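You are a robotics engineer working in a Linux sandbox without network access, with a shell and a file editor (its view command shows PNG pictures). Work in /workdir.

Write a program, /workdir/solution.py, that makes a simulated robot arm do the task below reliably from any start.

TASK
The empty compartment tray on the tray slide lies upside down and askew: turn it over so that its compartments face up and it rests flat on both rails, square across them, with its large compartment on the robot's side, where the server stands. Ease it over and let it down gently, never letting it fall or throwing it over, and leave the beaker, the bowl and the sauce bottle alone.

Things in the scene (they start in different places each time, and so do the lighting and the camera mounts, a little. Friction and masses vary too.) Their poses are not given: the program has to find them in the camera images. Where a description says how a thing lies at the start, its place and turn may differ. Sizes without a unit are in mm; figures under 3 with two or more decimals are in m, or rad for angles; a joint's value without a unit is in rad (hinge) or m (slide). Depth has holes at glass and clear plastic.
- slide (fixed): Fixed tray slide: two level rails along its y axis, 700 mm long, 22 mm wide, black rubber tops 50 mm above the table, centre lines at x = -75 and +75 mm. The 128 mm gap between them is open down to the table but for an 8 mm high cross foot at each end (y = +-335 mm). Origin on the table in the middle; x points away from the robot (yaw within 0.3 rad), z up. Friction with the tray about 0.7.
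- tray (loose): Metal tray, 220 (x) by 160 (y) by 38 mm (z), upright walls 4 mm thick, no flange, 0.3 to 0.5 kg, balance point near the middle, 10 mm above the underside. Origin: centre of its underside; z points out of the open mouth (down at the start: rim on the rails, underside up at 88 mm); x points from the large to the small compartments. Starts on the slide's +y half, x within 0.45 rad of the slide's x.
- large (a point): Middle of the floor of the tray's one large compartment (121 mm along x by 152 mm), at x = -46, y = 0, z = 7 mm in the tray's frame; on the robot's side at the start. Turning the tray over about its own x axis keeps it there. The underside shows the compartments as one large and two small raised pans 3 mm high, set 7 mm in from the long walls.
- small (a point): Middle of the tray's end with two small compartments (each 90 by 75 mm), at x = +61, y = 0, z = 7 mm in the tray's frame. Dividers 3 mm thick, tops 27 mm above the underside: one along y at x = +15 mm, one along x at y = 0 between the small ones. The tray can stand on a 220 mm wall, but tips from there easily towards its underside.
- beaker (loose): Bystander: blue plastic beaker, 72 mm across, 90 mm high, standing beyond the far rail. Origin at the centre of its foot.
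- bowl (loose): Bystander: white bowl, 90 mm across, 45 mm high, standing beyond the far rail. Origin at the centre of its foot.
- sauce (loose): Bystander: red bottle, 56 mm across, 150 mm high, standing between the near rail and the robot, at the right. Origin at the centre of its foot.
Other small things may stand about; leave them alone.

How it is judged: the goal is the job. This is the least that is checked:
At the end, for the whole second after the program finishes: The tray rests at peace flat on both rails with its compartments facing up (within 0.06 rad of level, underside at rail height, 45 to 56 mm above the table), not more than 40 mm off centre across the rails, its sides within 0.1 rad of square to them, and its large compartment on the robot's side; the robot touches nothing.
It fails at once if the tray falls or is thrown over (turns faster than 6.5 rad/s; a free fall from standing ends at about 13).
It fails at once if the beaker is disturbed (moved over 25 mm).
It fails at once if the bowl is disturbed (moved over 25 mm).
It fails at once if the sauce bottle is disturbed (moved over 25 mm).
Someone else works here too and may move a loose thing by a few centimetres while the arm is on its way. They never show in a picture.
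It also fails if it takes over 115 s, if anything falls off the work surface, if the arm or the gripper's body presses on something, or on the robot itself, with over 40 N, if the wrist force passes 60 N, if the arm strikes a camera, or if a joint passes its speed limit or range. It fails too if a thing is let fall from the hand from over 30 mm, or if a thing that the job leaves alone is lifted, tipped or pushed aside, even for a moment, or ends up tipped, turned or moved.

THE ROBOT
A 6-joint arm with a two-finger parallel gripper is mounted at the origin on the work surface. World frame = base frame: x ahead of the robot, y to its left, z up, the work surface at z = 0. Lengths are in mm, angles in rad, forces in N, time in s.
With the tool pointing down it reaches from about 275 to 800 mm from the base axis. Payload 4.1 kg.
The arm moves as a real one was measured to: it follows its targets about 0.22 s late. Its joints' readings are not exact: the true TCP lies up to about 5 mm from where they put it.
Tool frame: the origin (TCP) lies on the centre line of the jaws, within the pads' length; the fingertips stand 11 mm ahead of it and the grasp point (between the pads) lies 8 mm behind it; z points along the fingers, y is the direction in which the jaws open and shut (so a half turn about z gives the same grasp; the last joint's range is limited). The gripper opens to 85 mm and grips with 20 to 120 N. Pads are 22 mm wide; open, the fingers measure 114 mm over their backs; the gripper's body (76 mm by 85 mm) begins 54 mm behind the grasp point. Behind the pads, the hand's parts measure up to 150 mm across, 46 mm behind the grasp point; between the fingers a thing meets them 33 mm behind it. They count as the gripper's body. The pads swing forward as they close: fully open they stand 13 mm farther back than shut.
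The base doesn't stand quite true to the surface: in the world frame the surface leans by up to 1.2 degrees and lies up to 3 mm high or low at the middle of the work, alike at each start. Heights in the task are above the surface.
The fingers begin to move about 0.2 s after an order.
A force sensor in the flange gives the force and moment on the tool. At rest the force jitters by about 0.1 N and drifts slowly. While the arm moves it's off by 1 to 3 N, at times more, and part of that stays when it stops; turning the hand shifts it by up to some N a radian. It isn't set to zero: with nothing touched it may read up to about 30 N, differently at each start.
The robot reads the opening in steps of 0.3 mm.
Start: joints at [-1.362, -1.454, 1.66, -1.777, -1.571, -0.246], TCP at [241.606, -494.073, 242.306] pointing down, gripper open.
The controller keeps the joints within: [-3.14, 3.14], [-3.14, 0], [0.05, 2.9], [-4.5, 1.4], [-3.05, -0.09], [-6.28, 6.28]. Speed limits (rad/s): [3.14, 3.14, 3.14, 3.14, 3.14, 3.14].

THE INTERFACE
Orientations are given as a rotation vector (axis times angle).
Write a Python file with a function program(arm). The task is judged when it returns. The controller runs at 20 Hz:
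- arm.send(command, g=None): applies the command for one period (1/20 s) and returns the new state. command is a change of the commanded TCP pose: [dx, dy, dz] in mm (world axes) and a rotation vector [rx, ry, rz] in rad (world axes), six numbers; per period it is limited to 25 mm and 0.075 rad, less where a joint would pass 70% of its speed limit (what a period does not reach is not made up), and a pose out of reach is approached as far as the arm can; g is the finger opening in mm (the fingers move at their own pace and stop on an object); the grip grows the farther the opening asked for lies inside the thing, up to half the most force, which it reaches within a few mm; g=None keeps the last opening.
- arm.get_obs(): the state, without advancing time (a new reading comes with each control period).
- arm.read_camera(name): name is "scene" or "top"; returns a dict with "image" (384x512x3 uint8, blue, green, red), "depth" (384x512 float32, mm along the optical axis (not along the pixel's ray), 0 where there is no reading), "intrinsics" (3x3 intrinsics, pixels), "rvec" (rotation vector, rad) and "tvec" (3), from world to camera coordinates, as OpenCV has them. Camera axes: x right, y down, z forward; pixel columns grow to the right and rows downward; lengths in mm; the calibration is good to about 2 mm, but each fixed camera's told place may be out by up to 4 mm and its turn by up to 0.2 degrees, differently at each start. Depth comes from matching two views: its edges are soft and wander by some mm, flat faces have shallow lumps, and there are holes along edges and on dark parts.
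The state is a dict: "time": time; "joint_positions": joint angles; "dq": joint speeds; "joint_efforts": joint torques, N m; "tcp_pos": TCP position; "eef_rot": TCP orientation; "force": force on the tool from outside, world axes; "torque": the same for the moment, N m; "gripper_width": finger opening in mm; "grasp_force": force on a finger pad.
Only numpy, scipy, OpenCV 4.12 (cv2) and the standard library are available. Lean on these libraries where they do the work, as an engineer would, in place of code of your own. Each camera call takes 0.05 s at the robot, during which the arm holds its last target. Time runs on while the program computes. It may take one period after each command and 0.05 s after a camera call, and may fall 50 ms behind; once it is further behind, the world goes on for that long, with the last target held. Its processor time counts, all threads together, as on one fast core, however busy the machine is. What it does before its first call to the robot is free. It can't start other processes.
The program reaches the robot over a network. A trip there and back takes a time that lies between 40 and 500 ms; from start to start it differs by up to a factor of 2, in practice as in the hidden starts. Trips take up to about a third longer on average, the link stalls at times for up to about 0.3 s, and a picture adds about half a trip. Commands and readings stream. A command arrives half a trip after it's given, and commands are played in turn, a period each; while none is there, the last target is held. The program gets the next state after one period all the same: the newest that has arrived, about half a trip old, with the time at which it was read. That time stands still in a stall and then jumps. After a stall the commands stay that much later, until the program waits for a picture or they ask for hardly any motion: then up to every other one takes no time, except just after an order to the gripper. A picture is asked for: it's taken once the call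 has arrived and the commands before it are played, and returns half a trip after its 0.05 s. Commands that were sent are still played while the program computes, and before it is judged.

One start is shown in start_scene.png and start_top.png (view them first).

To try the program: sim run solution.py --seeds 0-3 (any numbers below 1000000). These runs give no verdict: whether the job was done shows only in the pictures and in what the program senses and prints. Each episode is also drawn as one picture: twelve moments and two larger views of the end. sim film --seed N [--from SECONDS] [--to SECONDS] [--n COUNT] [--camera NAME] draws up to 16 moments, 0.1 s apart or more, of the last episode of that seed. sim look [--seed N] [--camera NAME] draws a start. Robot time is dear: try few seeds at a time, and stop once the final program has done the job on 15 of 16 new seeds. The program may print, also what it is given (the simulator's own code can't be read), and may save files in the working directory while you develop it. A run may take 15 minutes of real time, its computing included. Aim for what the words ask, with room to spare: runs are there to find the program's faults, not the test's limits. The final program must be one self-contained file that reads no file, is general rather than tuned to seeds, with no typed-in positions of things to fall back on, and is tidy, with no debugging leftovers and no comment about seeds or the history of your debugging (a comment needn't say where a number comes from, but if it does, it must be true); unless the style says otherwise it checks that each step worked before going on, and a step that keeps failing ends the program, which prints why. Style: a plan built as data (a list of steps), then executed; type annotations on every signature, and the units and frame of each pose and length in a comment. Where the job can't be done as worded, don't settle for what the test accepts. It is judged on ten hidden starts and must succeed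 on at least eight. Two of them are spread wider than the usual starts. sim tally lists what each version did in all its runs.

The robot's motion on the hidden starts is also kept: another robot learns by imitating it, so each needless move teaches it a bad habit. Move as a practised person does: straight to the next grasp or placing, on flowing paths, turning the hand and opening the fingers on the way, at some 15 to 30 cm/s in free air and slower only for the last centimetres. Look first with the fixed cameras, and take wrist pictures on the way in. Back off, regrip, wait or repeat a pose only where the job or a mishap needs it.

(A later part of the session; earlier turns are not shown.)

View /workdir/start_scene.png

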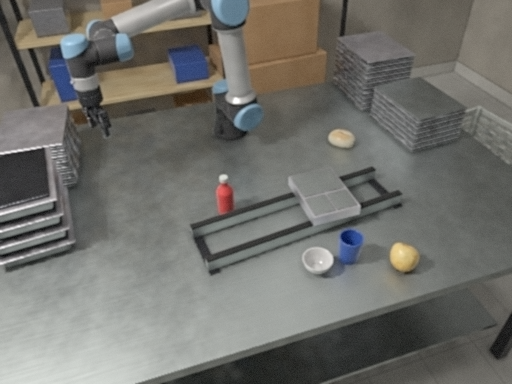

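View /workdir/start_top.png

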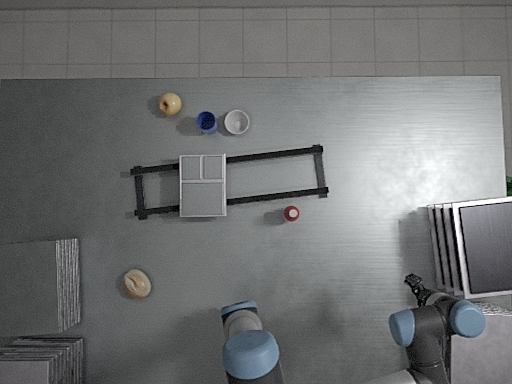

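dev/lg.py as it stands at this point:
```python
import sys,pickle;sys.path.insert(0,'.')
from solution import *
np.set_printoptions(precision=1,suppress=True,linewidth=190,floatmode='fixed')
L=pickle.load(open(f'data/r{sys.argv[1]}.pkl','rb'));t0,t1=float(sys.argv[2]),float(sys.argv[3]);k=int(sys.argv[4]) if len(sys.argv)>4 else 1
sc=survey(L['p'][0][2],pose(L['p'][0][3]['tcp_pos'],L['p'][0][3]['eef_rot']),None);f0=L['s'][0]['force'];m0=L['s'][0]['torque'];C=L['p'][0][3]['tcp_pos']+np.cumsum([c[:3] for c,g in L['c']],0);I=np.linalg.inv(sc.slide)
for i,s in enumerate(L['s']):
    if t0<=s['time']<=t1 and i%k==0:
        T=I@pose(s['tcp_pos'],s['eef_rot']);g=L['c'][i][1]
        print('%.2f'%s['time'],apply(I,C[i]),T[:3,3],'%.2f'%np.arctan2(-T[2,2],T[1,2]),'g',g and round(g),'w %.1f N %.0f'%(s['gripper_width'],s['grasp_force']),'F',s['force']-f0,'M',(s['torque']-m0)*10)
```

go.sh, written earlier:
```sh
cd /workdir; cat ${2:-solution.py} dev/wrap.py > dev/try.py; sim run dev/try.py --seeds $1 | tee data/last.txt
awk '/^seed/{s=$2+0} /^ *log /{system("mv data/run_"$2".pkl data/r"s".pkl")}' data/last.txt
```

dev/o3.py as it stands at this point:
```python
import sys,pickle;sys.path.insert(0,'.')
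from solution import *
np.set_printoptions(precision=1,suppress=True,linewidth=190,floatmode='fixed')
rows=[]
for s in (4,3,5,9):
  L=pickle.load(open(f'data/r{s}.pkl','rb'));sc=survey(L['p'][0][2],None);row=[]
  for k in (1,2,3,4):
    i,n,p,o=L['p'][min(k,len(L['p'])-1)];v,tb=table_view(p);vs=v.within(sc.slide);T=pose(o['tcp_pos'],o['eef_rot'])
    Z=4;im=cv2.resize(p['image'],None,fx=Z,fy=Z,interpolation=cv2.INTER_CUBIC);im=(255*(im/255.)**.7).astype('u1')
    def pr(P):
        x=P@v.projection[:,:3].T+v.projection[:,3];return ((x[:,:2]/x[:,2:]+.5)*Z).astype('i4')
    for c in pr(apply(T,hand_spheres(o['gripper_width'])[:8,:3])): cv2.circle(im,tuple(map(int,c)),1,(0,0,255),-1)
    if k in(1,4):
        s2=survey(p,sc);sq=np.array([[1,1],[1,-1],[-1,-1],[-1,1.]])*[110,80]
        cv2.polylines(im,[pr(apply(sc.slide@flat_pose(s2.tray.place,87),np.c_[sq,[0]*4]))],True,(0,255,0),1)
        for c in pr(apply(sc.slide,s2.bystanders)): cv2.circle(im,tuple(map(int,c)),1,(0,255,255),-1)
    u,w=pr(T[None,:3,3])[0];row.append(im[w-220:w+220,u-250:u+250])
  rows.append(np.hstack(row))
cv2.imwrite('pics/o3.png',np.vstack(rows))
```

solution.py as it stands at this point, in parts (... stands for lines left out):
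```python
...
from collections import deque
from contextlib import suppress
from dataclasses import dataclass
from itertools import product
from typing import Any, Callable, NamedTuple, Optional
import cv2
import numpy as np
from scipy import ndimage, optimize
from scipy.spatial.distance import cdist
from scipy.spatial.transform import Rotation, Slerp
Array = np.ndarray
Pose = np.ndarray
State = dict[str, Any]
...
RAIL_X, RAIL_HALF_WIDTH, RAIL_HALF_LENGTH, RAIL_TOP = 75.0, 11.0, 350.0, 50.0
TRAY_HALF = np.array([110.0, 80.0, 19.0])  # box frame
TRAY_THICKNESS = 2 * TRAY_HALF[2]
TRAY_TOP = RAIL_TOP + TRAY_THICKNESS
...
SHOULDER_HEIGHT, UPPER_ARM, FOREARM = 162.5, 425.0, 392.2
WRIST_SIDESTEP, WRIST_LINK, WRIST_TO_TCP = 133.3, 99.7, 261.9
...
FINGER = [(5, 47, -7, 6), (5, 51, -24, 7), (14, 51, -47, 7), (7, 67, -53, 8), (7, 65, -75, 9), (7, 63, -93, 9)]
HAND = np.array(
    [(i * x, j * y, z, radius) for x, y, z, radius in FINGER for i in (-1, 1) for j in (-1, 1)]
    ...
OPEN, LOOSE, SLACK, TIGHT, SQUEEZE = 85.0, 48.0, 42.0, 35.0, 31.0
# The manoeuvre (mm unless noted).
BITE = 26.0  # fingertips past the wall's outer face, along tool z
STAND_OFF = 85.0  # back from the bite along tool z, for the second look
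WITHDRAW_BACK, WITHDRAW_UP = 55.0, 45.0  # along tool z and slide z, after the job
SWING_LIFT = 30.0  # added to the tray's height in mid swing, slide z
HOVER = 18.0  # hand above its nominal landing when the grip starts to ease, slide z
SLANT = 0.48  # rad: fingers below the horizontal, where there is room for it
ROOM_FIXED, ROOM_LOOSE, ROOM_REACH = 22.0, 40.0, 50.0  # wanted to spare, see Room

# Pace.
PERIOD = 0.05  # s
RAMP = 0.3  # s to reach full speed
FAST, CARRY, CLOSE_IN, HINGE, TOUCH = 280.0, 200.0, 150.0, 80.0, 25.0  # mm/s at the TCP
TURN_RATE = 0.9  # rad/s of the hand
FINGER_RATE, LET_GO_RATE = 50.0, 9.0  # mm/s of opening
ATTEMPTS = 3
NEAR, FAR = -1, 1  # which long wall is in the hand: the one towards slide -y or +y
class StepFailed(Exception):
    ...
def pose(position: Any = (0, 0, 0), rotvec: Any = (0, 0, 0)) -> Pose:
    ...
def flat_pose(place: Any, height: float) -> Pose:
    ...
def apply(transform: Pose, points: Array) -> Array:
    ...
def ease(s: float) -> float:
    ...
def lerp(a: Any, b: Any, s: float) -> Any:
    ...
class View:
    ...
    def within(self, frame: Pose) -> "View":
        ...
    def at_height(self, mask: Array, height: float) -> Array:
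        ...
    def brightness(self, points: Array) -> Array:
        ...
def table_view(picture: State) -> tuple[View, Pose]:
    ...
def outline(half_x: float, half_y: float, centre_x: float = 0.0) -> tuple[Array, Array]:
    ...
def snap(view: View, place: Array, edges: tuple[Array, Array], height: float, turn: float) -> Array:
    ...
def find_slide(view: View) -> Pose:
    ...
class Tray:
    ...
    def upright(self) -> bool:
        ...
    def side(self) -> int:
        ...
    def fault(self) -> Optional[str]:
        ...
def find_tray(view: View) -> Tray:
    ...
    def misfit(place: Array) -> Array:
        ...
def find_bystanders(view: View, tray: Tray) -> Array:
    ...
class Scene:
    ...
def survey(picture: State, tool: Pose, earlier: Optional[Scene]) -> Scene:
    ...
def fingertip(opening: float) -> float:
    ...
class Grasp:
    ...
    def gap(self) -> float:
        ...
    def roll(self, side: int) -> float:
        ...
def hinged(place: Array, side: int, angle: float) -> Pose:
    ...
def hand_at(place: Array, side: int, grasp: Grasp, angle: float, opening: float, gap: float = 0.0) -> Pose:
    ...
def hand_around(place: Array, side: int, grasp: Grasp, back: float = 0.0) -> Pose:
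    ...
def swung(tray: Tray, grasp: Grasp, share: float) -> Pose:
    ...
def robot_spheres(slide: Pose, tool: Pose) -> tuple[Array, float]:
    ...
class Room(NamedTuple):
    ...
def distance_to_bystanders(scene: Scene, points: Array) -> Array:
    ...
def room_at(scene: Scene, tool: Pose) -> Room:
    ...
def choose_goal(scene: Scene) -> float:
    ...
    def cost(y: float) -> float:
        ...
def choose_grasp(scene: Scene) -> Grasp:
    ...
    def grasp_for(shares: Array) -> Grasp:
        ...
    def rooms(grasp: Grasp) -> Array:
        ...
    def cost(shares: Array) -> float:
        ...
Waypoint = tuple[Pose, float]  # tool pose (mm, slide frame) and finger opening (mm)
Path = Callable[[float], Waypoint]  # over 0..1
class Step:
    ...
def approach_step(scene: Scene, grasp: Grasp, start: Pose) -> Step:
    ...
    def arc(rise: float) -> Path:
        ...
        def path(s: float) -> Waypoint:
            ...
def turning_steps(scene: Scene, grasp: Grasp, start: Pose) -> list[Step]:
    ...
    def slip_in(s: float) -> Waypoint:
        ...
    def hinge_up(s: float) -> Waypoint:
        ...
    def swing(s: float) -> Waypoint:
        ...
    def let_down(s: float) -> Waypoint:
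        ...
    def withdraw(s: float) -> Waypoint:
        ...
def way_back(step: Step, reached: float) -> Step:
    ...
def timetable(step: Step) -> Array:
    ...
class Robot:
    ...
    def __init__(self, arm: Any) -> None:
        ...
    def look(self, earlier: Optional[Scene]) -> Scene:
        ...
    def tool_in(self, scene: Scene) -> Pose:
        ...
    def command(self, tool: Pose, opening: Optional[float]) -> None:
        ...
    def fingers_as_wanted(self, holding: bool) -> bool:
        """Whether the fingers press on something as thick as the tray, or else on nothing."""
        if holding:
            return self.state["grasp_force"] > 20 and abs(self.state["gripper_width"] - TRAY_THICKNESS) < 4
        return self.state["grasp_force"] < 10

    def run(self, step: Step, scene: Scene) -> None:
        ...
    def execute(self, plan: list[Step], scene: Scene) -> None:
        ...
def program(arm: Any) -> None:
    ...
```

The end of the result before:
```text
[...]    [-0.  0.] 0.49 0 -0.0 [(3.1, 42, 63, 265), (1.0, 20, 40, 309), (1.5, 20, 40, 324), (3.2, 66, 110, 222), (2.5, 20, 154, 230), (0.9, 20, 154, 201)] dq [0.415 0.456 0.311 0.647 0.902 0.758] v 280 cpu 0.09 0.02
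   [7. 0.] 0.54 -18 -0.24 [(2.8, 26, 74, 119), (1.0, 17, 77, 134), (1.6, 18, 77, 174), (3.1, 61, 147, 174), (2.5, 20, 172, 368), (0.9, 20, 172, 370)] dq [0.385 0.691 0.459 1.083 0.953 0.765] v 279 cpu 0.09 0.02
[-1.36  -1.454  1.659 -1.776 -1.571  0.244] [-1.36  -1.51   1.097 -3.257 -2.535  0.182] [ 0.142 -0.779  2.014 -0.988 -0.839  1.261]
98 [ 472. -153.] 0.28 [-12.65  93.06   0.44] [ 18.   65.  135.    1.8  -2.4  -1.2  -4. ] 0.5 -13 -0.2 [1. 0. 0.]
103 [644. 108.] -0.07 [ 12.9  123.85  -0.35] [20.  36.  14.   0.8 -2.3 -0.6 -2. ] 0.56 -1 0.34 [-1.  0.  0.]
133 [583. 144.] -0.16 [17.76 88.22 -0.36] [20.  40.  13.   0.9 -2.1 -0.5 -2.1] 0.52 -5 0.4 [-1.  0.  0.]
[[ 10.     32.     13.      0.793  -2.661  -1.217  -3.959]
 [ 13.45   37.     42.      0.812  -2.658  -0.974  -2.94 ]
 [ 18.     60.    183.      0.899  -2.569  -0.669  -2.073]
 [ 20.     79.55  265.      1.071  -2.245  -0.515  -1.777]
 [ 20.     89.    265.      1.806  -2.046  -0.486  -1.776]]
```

```bash
cd /workdir; sed -i 's/ROOM_REACH = 22.0/ROOM_REACH = 20.0/' solution.py; bash dev/go.sh 4-7
cat > dev/sum.py <<'E'
import sys,pickle;sys.path.insert(0,'.')
from solution import *
np.set_printoptions(precision=2,suppress=True,linewidth=190)
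ims=[]
for s in sys.argv[1:]:
  L=pickle.load(open(f'data/r{s}.pkl','rb'));sc=None;out=[];G=None;row=[]
  for j,(i,n,p,o) in enumerate(L['p']):
    try: sc=survey(p,pose(o['tcp_pos'],o['eef_rot']),sc);out.append(sc.tray.place)
    except StepFailed as e: out.append(str(e))
    if j==1: G=choose_grasp(sc)
  a,b=L['p'][0][2]['image'],L['p'][-1][2]['image'];ims.append(cv2.addWeighted(a,.5,b,.5,0)[60:320,90:390])
  print(s,*out,'| %.2f %.0f %.2f'%(G.slant,G.offset,G.heading),G.goal[:2].round(),'w',min(x['gripper_width'] for x in L['s']))
while len(ims)%4: ims.append(ims[0]*0)
cv2.imwrite('pics/sum.png',cv2.resize(np.vstack([np.hstack(ims[i:i+4]) for i in range(0,len(ims),4)]),None,fx=1.5,fy=1.5))
E
python3 dev/sum.py 4 5 6 7; python3 dev/lg.py 5 4 15 2
```

View /workdir/pics/sum.png

```text
seed 4: ran (15.76 s, 0.63 s of it while the program computed)
  peaks (forces smoothed over 0.04 s; joint_speed as a share of its limit): {'wrist_N': 5.97, 'joint_speed': 0.26}
  printed:
    Done: the tray faces up, -2 mm off centre and -0.009 rad off square.
    log 1973669
seed 5: ran (15.67 s, 0.75 s of it while the program computed)
  peaks (forces smoothed over 0.04 s; joint_speed as a share of its limit): {'wrist_N': 5.02, 'joint_speed': 0.25}
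  printed:
    Done: the tray faces up, -8 mm off centre and -0.029 rad off square.
    log 1955143
seed 6: ran (15.67 s, 0.61 s of it while the program computed)
  peaks (forces smoothed over 0.04 s; joint_speed as a share of its limit): {'wrist_N': 4.35, 'joint_speed': 0.28}
  printed:
    Done: the tray faces up, 3 mm off centre and -0.014 rad off square.
    log 1993441
seed 7: ran (16.28 s, 0.63 s of it while the program computed)
  peaks (forces smoothed over 0.04 s; joint_speed as a share of its limit): {'wrist_N': 5.73, 'joint_speed': 0.3}
  printed:
    Done: the tray faces up, 2 mm off centre and -0.002 rad off square.
    log 1949422
seed 4 drawn, picture: /workdir/pics/film_20_4.png
seed 5 drawn, picture: /workdir/pics/film_20_5.png
seed 6 drawn, picture: /workdir/pics/film_20_6.png
seed 7 drawn, picture: /workdir/pics/film_20_7.png
4 run
4 [ 3.53 94.2  -0.29] [ 2.9  94.5  -0.29] [ -2.1  -11.28  -0.01] | 0.50 1 0.29 [0. 0.] w 36.801
5 [-13.02  95.21  -0.41] [-12.97  95.72  -0.41] [-7.69 -2.37 -0.03] | 0.56 26 0.22 [-9.  0.] w 36.801
6 [ 13.74 125.46  -0.15] [ 13.93 125.52  -0.15] [ 2.92 -8.92 -0.01] | 0.48 0 0.00 [-0.  0.] w 36.801
7 [ -4.05 156.49   0.29] [ -4.07 156.59   0.29] [ 2.18 -9.3  -0.  ] | 0.48 -6 -0.09 [0. 0.] w 36.801
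4.25 [-21.0 -18.7 106.5] [-21.2 -20.4 107.6] 0.55 g 85 w 85.1 N 0 F [ -4.8 -10.2  -2.6] M [-10.8   4.8   3.9]
4.32 [-19.8 -11.1 101.8] [-21.3 -20.4 107.5] 0.55 g 85 w 85.1 N 0 F [ -4.8 -10.5  -2.9] M [-10.9   4.7   3.9]
4.45 [-18.0   0.5  94.8] [-21.2 -20.4 107.5] 0.55 g 85 w 85.1 N 0 F [ -4.6 -10.2  -2.5] M [-10.7   4.9   3.8]
4.53 [-16.1  12.5  87.6] [-21.3 -20.4 107.5] 0.55 g 85 w 85.1 N 0 F [ -4.9 -10.4  -2.5] M [-10.9   4.8   3.8]
4.62 [-14.3  23.9  80.5] [-21.2 -20.0 107.3] 0.55 g 85 w 85.1 N 0 F [ -4.3 -10.4  -2.4] M [-10.7   4.9   3.7]
4.71 [-12.9  33.2  74.8] [-20.9 -18.4 106.3] 0.55 g 85 w 85.1 N 0 F [ -4.6 -10.4  -2.5] M [-11.0   4.9   3.8]
4.83 [-11.8  40.5  70.2] [-19.8 -12.6 102.6] 0.55 g 85 w 85.1 N 0 F [ -4.9 -10.4  -3.1] M [-11.2   4.9   3.9]
4.95 [-10.9  46.3  66.7] [-18.1  -2.4  96.3] 0.55 g 85 w 85.1 N 0 F [-5.1 -9.7 -2.9] M [-11.0   4.8   3.9]
5.07 [-10.3  50.3  64.2] [-16.0   9.9  88.7] 0.55 g 85 w 85.1 N 0 F [-4.6 -9.6 -2.9] M [-11.1   4.9   3.8]
5.16 [-10.1  51.7  63.3] [-14.6  19.5  82.7] 0.55 g 85 w 85.1 N 0 F [ -3.7 -10.1  -2.4] M [-10.7   4.9   3.9]
5.24 [-10.0  52.0  63.4] [-13.4  27.5  77.8] 0.55 g 85 w 85.1 N 0 F [ -4.5 -10.3  -2.7] M [-10.9   4.9   3.6]
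5.35 [-9.4 53.4 65.8] [-12.2  36.2  72.5] 0.55 g 85 w 85.1 N 0 F [-4.3 -9.6 -3.4] M [-11.0   4.9   3.8]
5.46 [-8.3 55.7 71.3] [-11.2  43.2  68.4] 0.55 g 84 w 85.1 N 0 F [-4.2 -9.7 -3.9] M [-11.4   4.9   3.8]
5.57 [-8.8 53.7 79.1] [-10.6  47.8  65.6] 0.55 g 80 w 85.1 N 0 F [ -4.1 -10.4  -3.3] M [-11.2   4.8   3.7]
5.65 [-9.1 52.2 86.9] [-10.4  49.8  64.5] 0.55 g 76 w 85.1 N 0 F [ -4.8 -10.3  -3.7] M [-11.3   4.8   3.9]
5.76 [-9.2 51.2 94.8] [-10.0  51.5  64.4] 0.55 g 72 w 85.1 N 0 F [ -4.4 -10.5  -3.4] M [-11.5   4.9   3.6]
5.85 [ -9.1  50.8 102.8] [-9.4 53.1 66.4] 0.55 g 67 w 85.1 N 0 F [ -4.1 -10.5  -2.9] M [-11.4   5.0   3.7]
5.94 [ -8.7  51.0 110.7] [-9.0 54.0 70.3] 0.55 g 63 w 84.6 N 0 F [-4.7 -9.2 -4.1] M [-11.7   4.9   3.8]
6.03 [ -8.1  51.8 118.6] [-8.9 53.7 75.3] 0.55 g 59 w 82.0 N 2 F [-3.7 -9.0 -7.6] M [-17.5   5.7   3.0]
6.09 [ -7.3  53.2 126.4] [-9.0 53.1 79.8] 0.55 g 54 w 79.3 N 2 F [ -5.6 -11.6  -7.0] M [-20.0   7.7   4.9]
6.26 [ -6.2  55.3 134.0] [-9.0 51.6 92.2] 0.55 g 50 w 72.0 N 1 F [-4.2 -9.9 -5.5] M [-14.8   5.2   3.3]
6.33 [ -5.3  56.9 139.3] [-9.0 51.3 97.3] 0.55 g 45 w 69.7 N 1 F [-5.1 -9.3 -5.3] M [-14.5   5.7   4.0]
6.44 [ -4.5  58.3 143.4] [ -8.7  51.2 105.9] 0.55 g 40 w 65.2 N 1 F [-4.0 -8.9 -5.8] M [-14.8   5.6   3.7]
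6.57 [ -4.7  57.8 143.0] [ -8.2  51.8 115.3] 0.55 g 35 w 59.5 N 1 F [ -5.5 -11.8  -5.2] M [-16.7   6.9   4.9]
6.63 [ -4.7  57.8 143.0] [ -7.7  52.5 120.5] 0.55 g 32 w 56.6 N 1 F [ -4.4 -10.5  -5.0] M [-15.2   5.9   3.9]
6.76 [ -4.7  57.8 143.0] [ -6.5  54.4 129.7] 0.55 g 31 w 51.4 N 1 F [ -5.5 -11.9  -5.9] M [-17.2   7.1   4.6]
6.85 [ -4.7  57.8 143.0] [ -5.8  55.8 135.2] 0.55 g None w 47.2 N 1 F [-4.4 -9.9 -5.5] M [-14.7   5.8   4.2]
6.95 [ -4.7  57.8 143.0] [ -5.2  56.9 139.4] 0.55 g None w 42.3 N 1 F [-4.5 -9.7 -4.8] M [-14.4   6.1   4.4]
7.07 [ -4.7  57.8 143.0] [ -4.8  57.5 141.7] 0.55 g None w 37.1 N 62 F [-4.7 -9.1 -2.7] M [-6.9  2.0  5.2]
7.14 [ -4.6  57.7 145.7] [ -4.8  57.7 142.3] 0.55 g 31 w 37.1 N 60 F [-4.4 -9.2 -6.0] M [-15.3   5.0   4.5]
7.25 [ -3.1  56.0 158.0] [ -4.9  57.8 142.6] 0.55 g 31 w 37.1 N 59 F [-4.6 -9.7 -6.3] M [-18.1   6.5   4.7]
7.35 [ -0.7  53.4 173.4] [ -4.8  57.8 142.7] 0.55 g 31 w 37.1 N 59 F [-4.6 -9.6 -6.9] M [-19.2   6.9   4.6]
7.46 [  1.8  51.2 186.9] [ -4.9  57.8 142.8] 0.55 g 31 w 37.1 N 59 F [-4.7 -9.8 -7.1] M [-19.6   7.0   4.6]
7.55 [  4.1  49.4 198.8] [ -4.9  57.8 142.9] 0.55 g 31 w 36.8 N 59 F [-4.9 -9.8 -7.7] M [-21.2   7.8   4.4]
7.63 [  6.2  47.9 209.4] [ -4.9  57.7 144.4] 0.56 g 31 w 36.8 N 59 F [-4.7 -9.9 -8.7] M [-24.1   8.3   3.7]
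7.77 [  8.1  46.8 218.7] [ -3.6  56.3 153.8] 0.59 g 31 w 36.8 N 60 F [-3.9 -9.1 -8.0] M [-23.2   7.4   3.8]
7.86 [  9.8  46.0 226.8] [ -1.8  54.6 164.3] 0.64 g 31 w 36.8 N 60 F [-4.0 -9.7 -7.3] M [-22.4   6.2   3.9]
7.97 [ 11.3  45.5 233.7] [  0.6  52.5 177.7] 0.72 g 31 w 36.8 N 60 F [-2.7 -8.7 -6.1] M [-21.2   4.6   3.8]
8.07 [ 12.5  45.1 239.4] [  2.7  50.7 189.7] 0.79 g 31 w 36.8 N 60 F [-2.6 -8.9 -5.2] M [-20.0   3.3   4.1]
8.16 [ 13.4  45.0 243.8] [  4.5  49.3 200.0] 0.86 g 31 w 36.8 N 60 F [-2.7 -8.9 -4.9] M [-19.1   2.0   4.3]
8.27 [ 14.1  44.9 246.9] [  6.5  47.8 210.8] 0.95 g 31 w 36.8 N 60 F [-2.3 -7.6 -5.0] M [-17.9   0.6   4.8]
8.36 [ 14.6  44.9 248.7] [  8.0  46.9 219.0] 1.03 g 31 w 36.8 N 60 F [-1.3 -7.5 -4.2] M [-16.6  -0.7   4.3]
8.46 [ 14.8  44.9 249.2] [  9.5  46.1 226.8] 1.11 g 31 w 36.8 N 60 F [-1.5 -6.2 -4.5] M [-14.5  -2.0   4.7]
8.57 [ 14.9  44.8 248.3] [ 10.9  45.5 233.8] 1.21 g 31 w 36.8 N 60 F [-0.8 -5.6 -4.1] M [-12.5  -3.1   4.9]
8.66 [ 14.7  44.7 246.1] [ 11.8  45.2 238.5] 1.29 g 31 w 36.8 N 60 F [-1.3 -5.2 -3.3] M [-10.2  -4.0   5.1]
8.77 [ 14.5  44.3 242.5] [ 12.7  44.9 242.8] 1.38 g 31 w 36.8 N 60 F [-0.3 -4.7 -3.1] M [-8.0 -5.1  5.2]
8.86 [ 14.2  43.8 237.6] [ 13.2  44.8 245.2] 1.47 g 31 w 36.8 N 60 F [-0.8 -4.4 -3.4] M [-6.0 -5.9  5.3]
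8.95 [ 13.9  42.9 231.3] [ 13.5  44.7 246.5] 1.55 g 31 w 36.8 N 61 F [-0.8 -3.0 -3.0] M [-3.4 -6.7  5.3]
9.03 [ 13.7  41.7 223.5] [ 13.7  44.6 246.7] 1.62 g 31 w 36.8 N 61 F [-1.0 -2.6 -2.9] M [-1.4 -7.1  5.2]
9.16 [ 13.7  40.1 214.4] [ 13.7  44.3 245.3] 1.74 g 31 w 36.8 N 61 F [-0.5 -1.8 -2.4] M [ 2.4 -7.9  5.2]
9.22 [ 13.7  38.2 203.8] [ 13.6  44.2 243.9] 1.79 g 31 w 36.8 N 61 F [-0.6 -1.3 -3.1] M [ 4.0 -8.1  5.2]
9.28 [ 13.7  36.2 192.9] [ 13.5  43.9 241.8] 1.85 g 31 w 36.8 N 61 F [-0.7 -1.1 -2.8] M [ 5.9 -8.3  5.2]
9.46 [ 13.7  34.6 184.2] [ 13.0  42.7 233.3] 2.01 g 31 w 36.8 N 61 F [-0.4  0.9 -3.6] M [10.8 -9.2  5.1]
9.55 [ 13.7  33.4 177.3] [ 12.9  41.8 227.2] 2.10 g 31 w 36.8 N 61 F [-0.1  1.2 -4.2] M [13.5 -9.6  4.8]
9.66 [ 13.7  32.6 172.0] [ 12.9  40.7 219.7] 2.18 g 31 w 36.8 N 61 F [ 0.1  1.4 -4.0] M [ 16.3 -10.1   4.6]
9.75 [ 13.7  32.0 167.7] [ 13.0  39.6 213.3] 2.25 g 31 w 36.8 N 62 F [ 0.5  1.6 -4.3] M [ 17.5 -10.5   5.0]
9.85 [ 13.7  31.6 164.3] [ 13.0  38.0 204.3] 2.32 g 31 w 36.8 N 62 F [ 0.2  2.4 -4.7] M [ 20.2 -10.8   4.6]
9.97 [ 13.7  31.4 161.9] [ 13.1  36.2 193.5] 2.41 g 31 w 36.8 N 62 F [-0.1  3.2 -6.6] M [ 22.8 -11.6   4.6]
10.07 [ 13.7  31.4 161.0] [ 13.2  34.8 185.3] 2.46 g 31 w 36.8 N 62 F [ 0.3  3.4 -6.2] M [ 24.4 -12.0   4.7]
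10.17 [ 13.7  31.4 160.9] [ 13.4  33.7 178.4] 2.50 g 31 w 36.8 N 62 F [ 0.2  3.8 -6.8] M [ 25.5 -12.1   4.8]
10.27 [ 13.7  31.4 160.3] [ 13.5  32.9 172.9] 2.53 g 33 w 36.8 N 62 F [ 0.2  3.7 -7.8] M [ 26.1 -12.3   4.8]
10.36 [ 13.7  31.4 159.1] [ 13.5  32.3 168.8] 2.55 g 35 w 36.8 N 62 F [ 0.2  4.0 -7.3] M [ 26.5 -12.3   4.6]
10.43 [ 13.7  31.4 158.1] [ 13.6  32.0 166.0] 2.56 g 36 w 36.8 N 62 F [-0.1  4.7 -7.8] M [ 27.3 -12.2   4.5]
10.55 [ 13.7  31.4 157.2] [ 13.6  31.7 163.0] 2.57 g 37 w 36.8 N 62 F [ 0.3  4.2 -7.6] M [ 27.2 -12.5   4.6]
10.63 [ 13.7  31.4 156.2] [ 13.6  31.6 161.8] 2.57 g 38 w 36.8 N 62 F [ 0.4  4.0 -7.4] M [ 26.9 -12.4   4.8]
10.75 [ 13.7  31.1 155.6] [ 13.6  31.5 160.6] 2.58 g 39 w 36.8 N 62 F [ 0.4  3.8 -7.0] M [ 26.8 -12.3   4.8]
10.85 [ 13.7  30.8 155.0] [ 13.6  31.5 159.6] 2.58 g 40 w 36.8 N 62 F [ 0.3  4.2 -6.7] M [ 26.8 -12.1   4.6]
10.96 [ 13.6  30.4 154.3] [ 13.6  31.5 158.5] 2.58 g 41 w 36.8 N 62 F [ 0.4  4.0 -6.9] M [ 26.8 -12.3   4.6]
11.05 [ 13.6  30.1 153.7] [ 13.6  31.5 157.6] 2.58 g 42 w 37.1 N 61 F [ 0.6  3.9 -6.9] M [ 26.9 -12.3   4.8]
11.12 [ 13.5  31.3 149.9] [ 13.6  31.5 156.9] 2.58 g 45 w 37.6 N 41 F [ 0.5  3.7 -7.2] M [ 25.5 -12.1   4.8]
11.22 [ 13.3  33.5 143.0] [ 13.6  31.3 156.1] 2.58 g 50 w 38.4 N 19 F [ 0.6  3.5 -7.0] M [ 25.1 -11.7   4.7]
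11.36 [ 13.1  35.2 135.8] [ 13.6  31.0 155.2] 2.58 g 54 w 39.4 N 6 F [ 0.8  4.3 -8.0] M [ 28.2 -13.1   4.6]
11.45 [ 12.9  36.4 128.4] [ 13.6  30.7 154.6] 2.58 g 59 w 40.2 N 1 F [ 1.0  4.6 -5.4] M [ 21.6 -10.4   5.5]
11.57 [ 12.6  37.0 120.8] [ 13.6  30.6 153.8] 2.58 g 64 w 41.2 N 1 F [ 1.1  5.9 -4.0] M [21.2 -9.2  4.4]
11.67 [ 12.4  37.1 112.9] [ 13.6  31.4 150.7] 2.58 g 69 w 42.0 N 1 F [ 1.0  5.6 -3.5] M [21.1 -9.2  4.6]
11.73 [ 12.0  36.6 105.1] [ 13.5  32.3 147.5] 2.58 g 74 w 45.9 N 1 F [ 0.4  4.0 -5.1] M [22.4 -9.7  4.8]
11.86 [11.7 35.6 97.3] [ 13.3  34.2 139.8] 2.58 g 79 w 51.7 N 1 F [ 0.7  5.6 -4.2] M [22.1 -9.6  4.2]
11.97 [11.3 34.1 89.6] [ 13.1  35.6 132.3] 2.58 g 83 w 56.9 N 1 F [ 0.9  6.3 -3.6] M [22.3 -9.6  4.4]
12.06 [11.1 33.6 82.0] [ 12.8  36.4 125.5] 2.58 g 85 w 61.6 N 1 F [ 1.1  5.8 -5.1] M [22.1 -9.7  4.4]
12.17 [11.1 33.9 75.7] [ 12.5  36.8 117.2] 2.58 g 85 w 66.6 N 1 F [ 1.1  6.2 -4.5] M [ 22.9 -10.0   4.4]
12.27 [11.1 34.2 70.8] [ 12.3  36.6 109.5] 2.58 g 85 w 71.5 N 1 F [ 1.3  6.1 -4.4] M [ 22.8 -10.0   4.6]
12.37 [11.1 36.4 67.4] [ 11.9  35.9 101.7] 2.58 g 85 w 76.2 N 1 F [ 1.5  6.0 -4.9] M [ 23.3 -10.3   4.4]
12.41 [11.1 38.0 64.9] [11.8 35.5 98.4] 2.58 g 85 w 78.3 N 1 F [ 1.1  5.2 -4.9] M [22.2 -9.9  4.4]
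12.56 [11.1 38.8 63.5] [11.4 34.3 87.1] 2.58 g 85 w 84.8 N 1 F [-0.3  3.6 -5.8] M [20.0 -9.0  4.7]
12.67 [11.1 39.0 63.2] [11.3 34.2 79.8] 2.58 g 85 w 85.1 N 1 F [ 0.9  4.4 -5.6] M [ 22.1 -10.2   4.9]
12.75 [11.6 40.7 64.3] [11.2 34.4 75.2] 2.58 g 85 w 85.1 N 0 F [ 0.1  4.1 -3.8] M [17.4 -7.6  4.6]
12.85 [13.6 48.2 69.1] [11.2 35.5 70.8] 2.58 g 85 w 85.1 N 0 F [ 0.4  3.9 -3.5] M [17.5 -7.9  4.7]
12.96 [16.5 59.5 76.9] [11.1 37.0 67.3] 2.58 g 85 w 85.1 N 0 F [ 0.6  3.4 -3.8] M [17.2 -8.1  4.8]
13.06 [19.3 69.9 86.4] [11.1 38.0 65.2] 2.58 g 85 w 85.1 N 0 F [ 0.3  3.9 -3.8] M [17.4 -7.8  4.6]
13.17 [21.4 77.7 98.3] [11.2 38.8 64.1] 2.58 g 85 w 85.1 N 0 F [-0.0  3.5 -4.1] M [17.1 -7.6  4.7]
13.26 [ 22.5  82.2 111.9] [11.6 40.6 64.7] 2.58 g 85 w 85.1 N 0 F [-0.3  3.2 -4.7] M [17.0 -8.0  4.8]
13.37 [ 23.0  84.0 125.7] [13.1 46.4 68.1] 2.58 g 85 w 85.1 N 0 F [ 0.1  3.4 -4.8] M [17.3 -8.1  4.7]
13.43 [ 23.1  84.4 134.9] [14.6 51.8 71.8] 2.58 g 85 w 85.1 N 0 F [ 0.0  3.2 -4.3] M [17.2 -8.0  4.9]
13.57 [ 23.1  84.4 136.9] [18.0 64.1 82.2] 2.58 g 85 w 85.1 N 0 F [-0.3  3.8 -3.5] M [17.5 -8.3  4.8]
```

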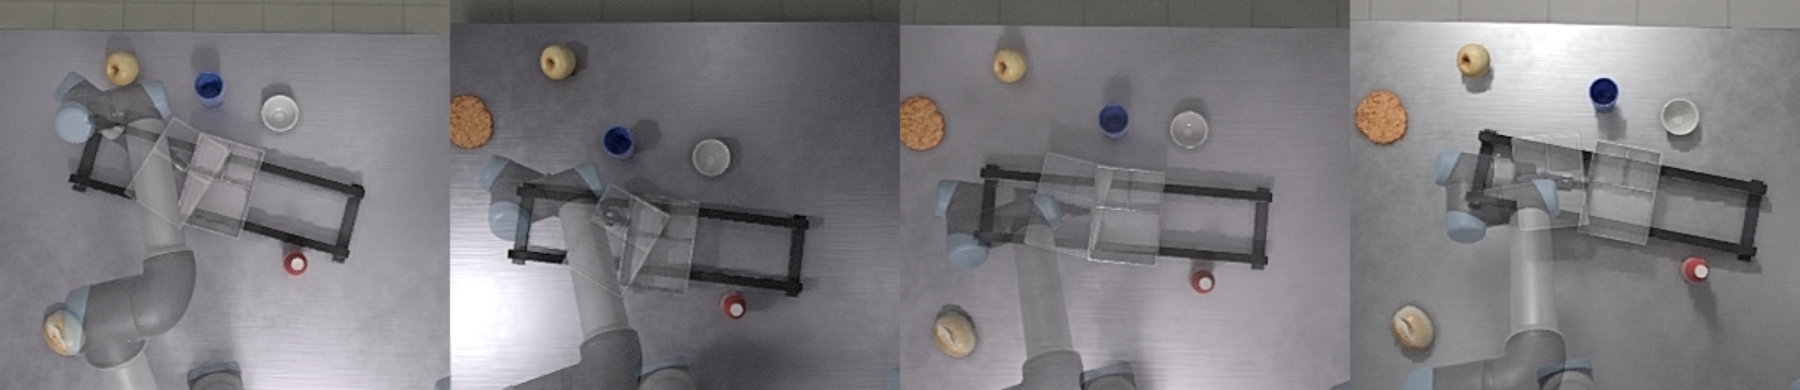

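```bash
cd /workdir; python3 - <<'E'
s=open('solution.py').read()
s=s.replace('''            return self.state["grasp_force"] > 20 and abs(self.state["gripper_width"] - TRAY_THICKNESS) < 4''','''            return self.state["grasp_force"] > 20 and abs(self.state["gripper_width"] - TRAY_THICKNESS) < 2.7''')
open('solution.py','w').write(s)
open('dev/expA.py','w').write(s+'''
import dataclasses
_ts=turning_steps; _n=[0]
def turning_steps(scene, grasp, start):
    _n[0]+=1
    if _n[0]==1:
        t=dataclasses.replace(scene.tray,place=scene.tray.place+(0,-42,0)); scene=dataclasses.replace(scene,tray=t)
    if _n[0]==2:
        grasp=dataclasses.replace(grasp,goal=grasp.goal+(0,0,.16))
    print(_n,grasp)
    return _ts(scene,grasp,start)
''')
open('dev/expB.py','w').write(s+'''
import dataclasses
_cg=choose_grasp
def choose_grasp(scene):
    g=_cg(scene); k=np.sign(g.offset)
    g=dataclasses.replace(g,offset=44*k,heading=0.05*k,goal=np.array([-18*k,g.goal[1],0]))
    print(g,room_at(scene,hand_around(scene.tray.place,NEAR,g)),room_at(scene,hand_around(g.goal,FAR,g)))
    return g
''')
E
bash dev/go.sh 0 dev/expA.py; bash dev/go.sh 9 dev/expB.py;  bash dev/go.sh 2 dev/expB.py
```

```text
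seed 0: ran (31.8 s, 0.68 s of it while the program computed)
  peaks (forces smoothed over 0.04 s; joint_speed as a share of its limit): {'wrist_N': 5.22, 'joint_speed': 0.34}
  printed:
    [1] Grasp(slant=np.float64(0.4837604047045158), offset=np.float64(-5.994545274875149), heading=np.float64(-0.09460590937289881), goal=array([-0.00211657,  0.        ,  0.        ]))
    Backing out: hinge up and clamp: the fingers ended 31 mm apart, pressing with 0 N
    Not done yet: the tray lies upside down
    [2] Grasp(slant=np.float64(0.4859158860346393), offset=np.float64(-6.123742751895767), heading=np.float64(-0.08976371639525645), goal=array([0.21069981, 0.        , 0.16      ]))
    Not done yet: the tray is 0.13 rad off square and -0 mm off centre
    [3] Grasp(slant=np.float64(0.48093498909892934), offset=np.float64(-0.11174377047588252), heading=np.float64(0.00015957923497839492), goal=array([0.00269033, 0.        , 0.        ]))
    Done: the tray faces up, -0 mm off centre and 0.006 rad off square.
    log 1957278
seed 0 drawn, picture: /workdir/pics/film_21_0.png
1 run
seed 9: ran (15.98 s, 0.42 s of it while the program computed)
  peaks (forces smoothed over 0.04 s; joint_speed as a share of its limit): {'wrist_N': 5.52, 'joint_speed': 0.29}
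  printed:
    Grasp(slant=np.float64(0.5246572071513399), offset=np.float64(-44.0), heading=np.float64(-0.05), goal=array([18.,  0.,  0.])) Room(fixed=np.float64(20.346959628307168), loose=np.float64(91.29838375322805), reach=np.float64(156.67679312100324)) Room(fixed=np.float64(16.07885239462503), loose=np.float64(174.11864971011346), reach=np.float64(351.5665797251135))
    Grasp(slant=np.float64(0.5183900113103702), offset=np.float64(-44.0), heading=np.float64(-0.05), goal=array([18.,  0.,  0.])) Room(fixed=np.float64(20.2867564458654), loose=np.float64(90.29872459271621), reach=np.float64(156.60626204860444)) Room(fixed=np.float64(16.07885239462503), loose=np.float64(174.1302317036683), reach=np.float64(351.4244909152996))
    Done: the tray faces up, 18 mm off centre and 0.001 rad off square.
    log 1968349
seed 9 drawn, picture: /workdir/pics/film_22_9.png
1 run
seed 2: ran (15.07 s, 0.34 s of it while the program computed)
  peaks (forces smoothed over 0.04 s; joint_speed as a share of its limit): {'wrist_N': 5.4, 'joint_speed': 0.27}
  printed:
    Grasp(slant=np.float64(0.49331729957531256), offset=np.float64(44.0), heading=np.float64(0.05), goal=array([-18.,   0.,   0.])) Room(fixed=np.float64(20.061217241777356), loose=np.float64(41.45391943697442), reach=np.float64(517.5134541203556)) Room(fixed=np.float64(16.078852394625024), loose=np.float64(127.12438528362276), reach=np.float64(321.85917044514537))
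    Grasp(slant=np.float64(0.4929089820286855), offset=np.float64(44.0), heading=np.float64(0.05), goal=array([-18.,   0.,   0.])) Room(fixed=np.float64(20.05774749251038), loose=np.float64(41.299417619479584), reach=np.float64(517.7221703620751)) Room(fixed=np.float64(16.078852394625024), loose=np.float64(127.11955802290257), reach=np.float64(321.79950905759614))
    Done: the tray faces up, -22 mm off centre and -0.011 rad off square.
    log 1993294
seed 2 drawn, picture: /workdir/pics/film_23_2.png
1 run
```

View /workdir/pics/film_21_0.png

```bash
cd /workdir; bash dev/go.sh 20-25 | grep -v drawn; python3 dev/sum.py 20 21 22 23 24 25
```

View /workdir/pics/sum.png

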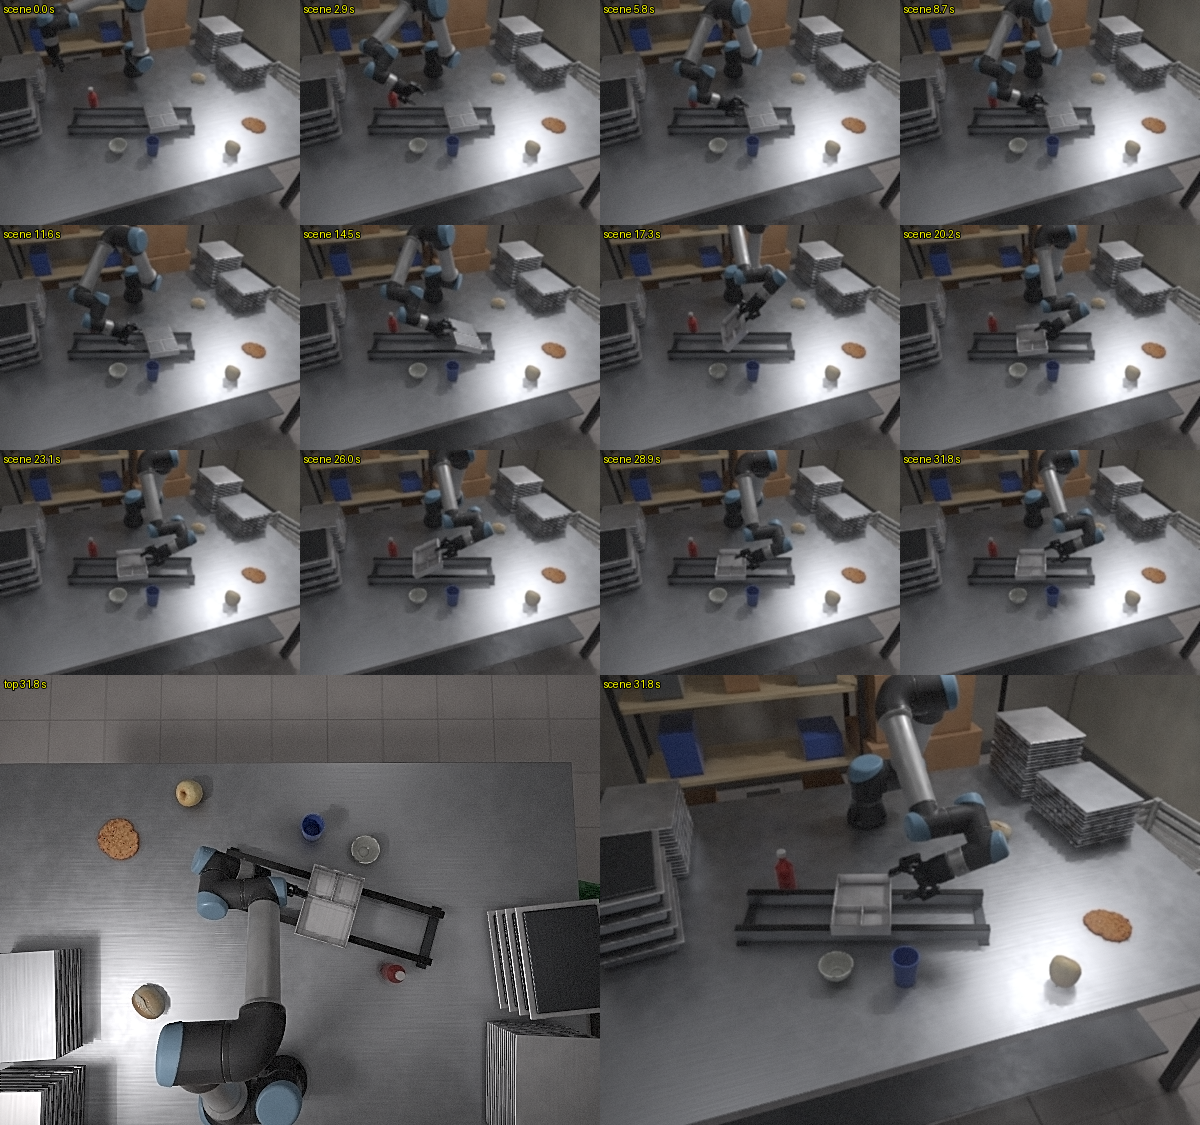

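```text
seed 20: ran (15.12 s, 0.47 s of it while the program computed)
  peaks (forces smoothed over 0.04 s; joint_speed as a share of its limit): {'wrist_N': 4.12, 'joint_speed': 0.32}
  printed:
    Done: the tray faces up, 9 mm off centre and -0.015 rad off square.
    log 1992528
seed 21: ran (15.03 s, 0.42 s of it while the program computed)
  peaks (forces smoothed over 0.04 s; joint_speed as a share of its limit): {'wrist_N': 4.46, 'joint_speed': 0.25}
  printed:
    Done: the tray faces up, -1 mm off centre and -0.003 rad off square.
    log 1976326
seed 22: ran (15.92 s, 0.49 s of it while the program computed)
  peaks (forces smoothed over 0.04 s; joint_speed as a share of its limit): {'wrist_N': 4.36, 'joint_speed': 0.3}
  printed:
    Done: the tray faces up, -2 mm off centre and -0.017 rad off square.
    log 1926522
seed 23: ran (15.05 s, 0.38 s of it while the program computed)
  peaks (forces smoothed over 0.04 s; joint_speed as a share of its limit): {'wrist_N': 5.5, 'joint_speed': 0.28}
  printed:
    Done: the tray faces up, -4 mm off centre and -0.026 rad off square.
    log 1989900
seed 24: ran (14.99 s, 0.38 s of it while the program computed)
  peaks (forces smoothed over 0.04 s; joint_speed as a share of its limit): {'wrist_N': 4.73, 'joint_speed': 0.25}
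  printed:
    Done: the tray faces up, 1 mm off centre and 0.004 rad off square.
    log 1957609
seed 25: ran (15.77 s, 0.42 s of it while the program computed)
  peaks (forces smoothed over 0.04 s; joint_speed as a share of its limit): {'wrist_N': 5.7, 'joint_speed': 0.29}
  printed:
    Done: the tray faces up, 0 mm off centre and 0.003 rad off square.
    log 1957059
6 run
20 [-3.56 58.64  0.44] [-2.58 58.86  0.44] [  9.46 -11.47  -0.02] | 0.53 -17 -0.24 [4. 0.] w 36.801
21 [  4.37 168.25  -0.35] [  4.04 167.91  -0.35] [-1.36  5.75 -0.  ] | 0.52 3 0.35 [-1.  0.] w 36.801
22 [ -0.94 169.61   0.31] [ -0.83 169.62   0.3 ] [ -1.84 -11.61  -0.02] | 0.48 -8 -0.13 [0. 0.] w 36.801
23 [  6.04 155.13  -0.25] [  5.68 155.13  -0.24] [ -3.71 -12.63  -0.03] | 0.49 0 0.04 [0. 0.] w 36.801
24 [  0.97 121.41  -0.38] [  2.87 120.76  -0.38] [0.54 3.   0.  ] | 0.48 13 0.20 [0. 0.] w 36.540000000000006
25 [-14.2   72.68   0.26] [-14.54  72.65   0.26] [ 0.17 -5.78  0.  ] | 0.48 0 -0.00 [-0.  0.] w 36.801
```

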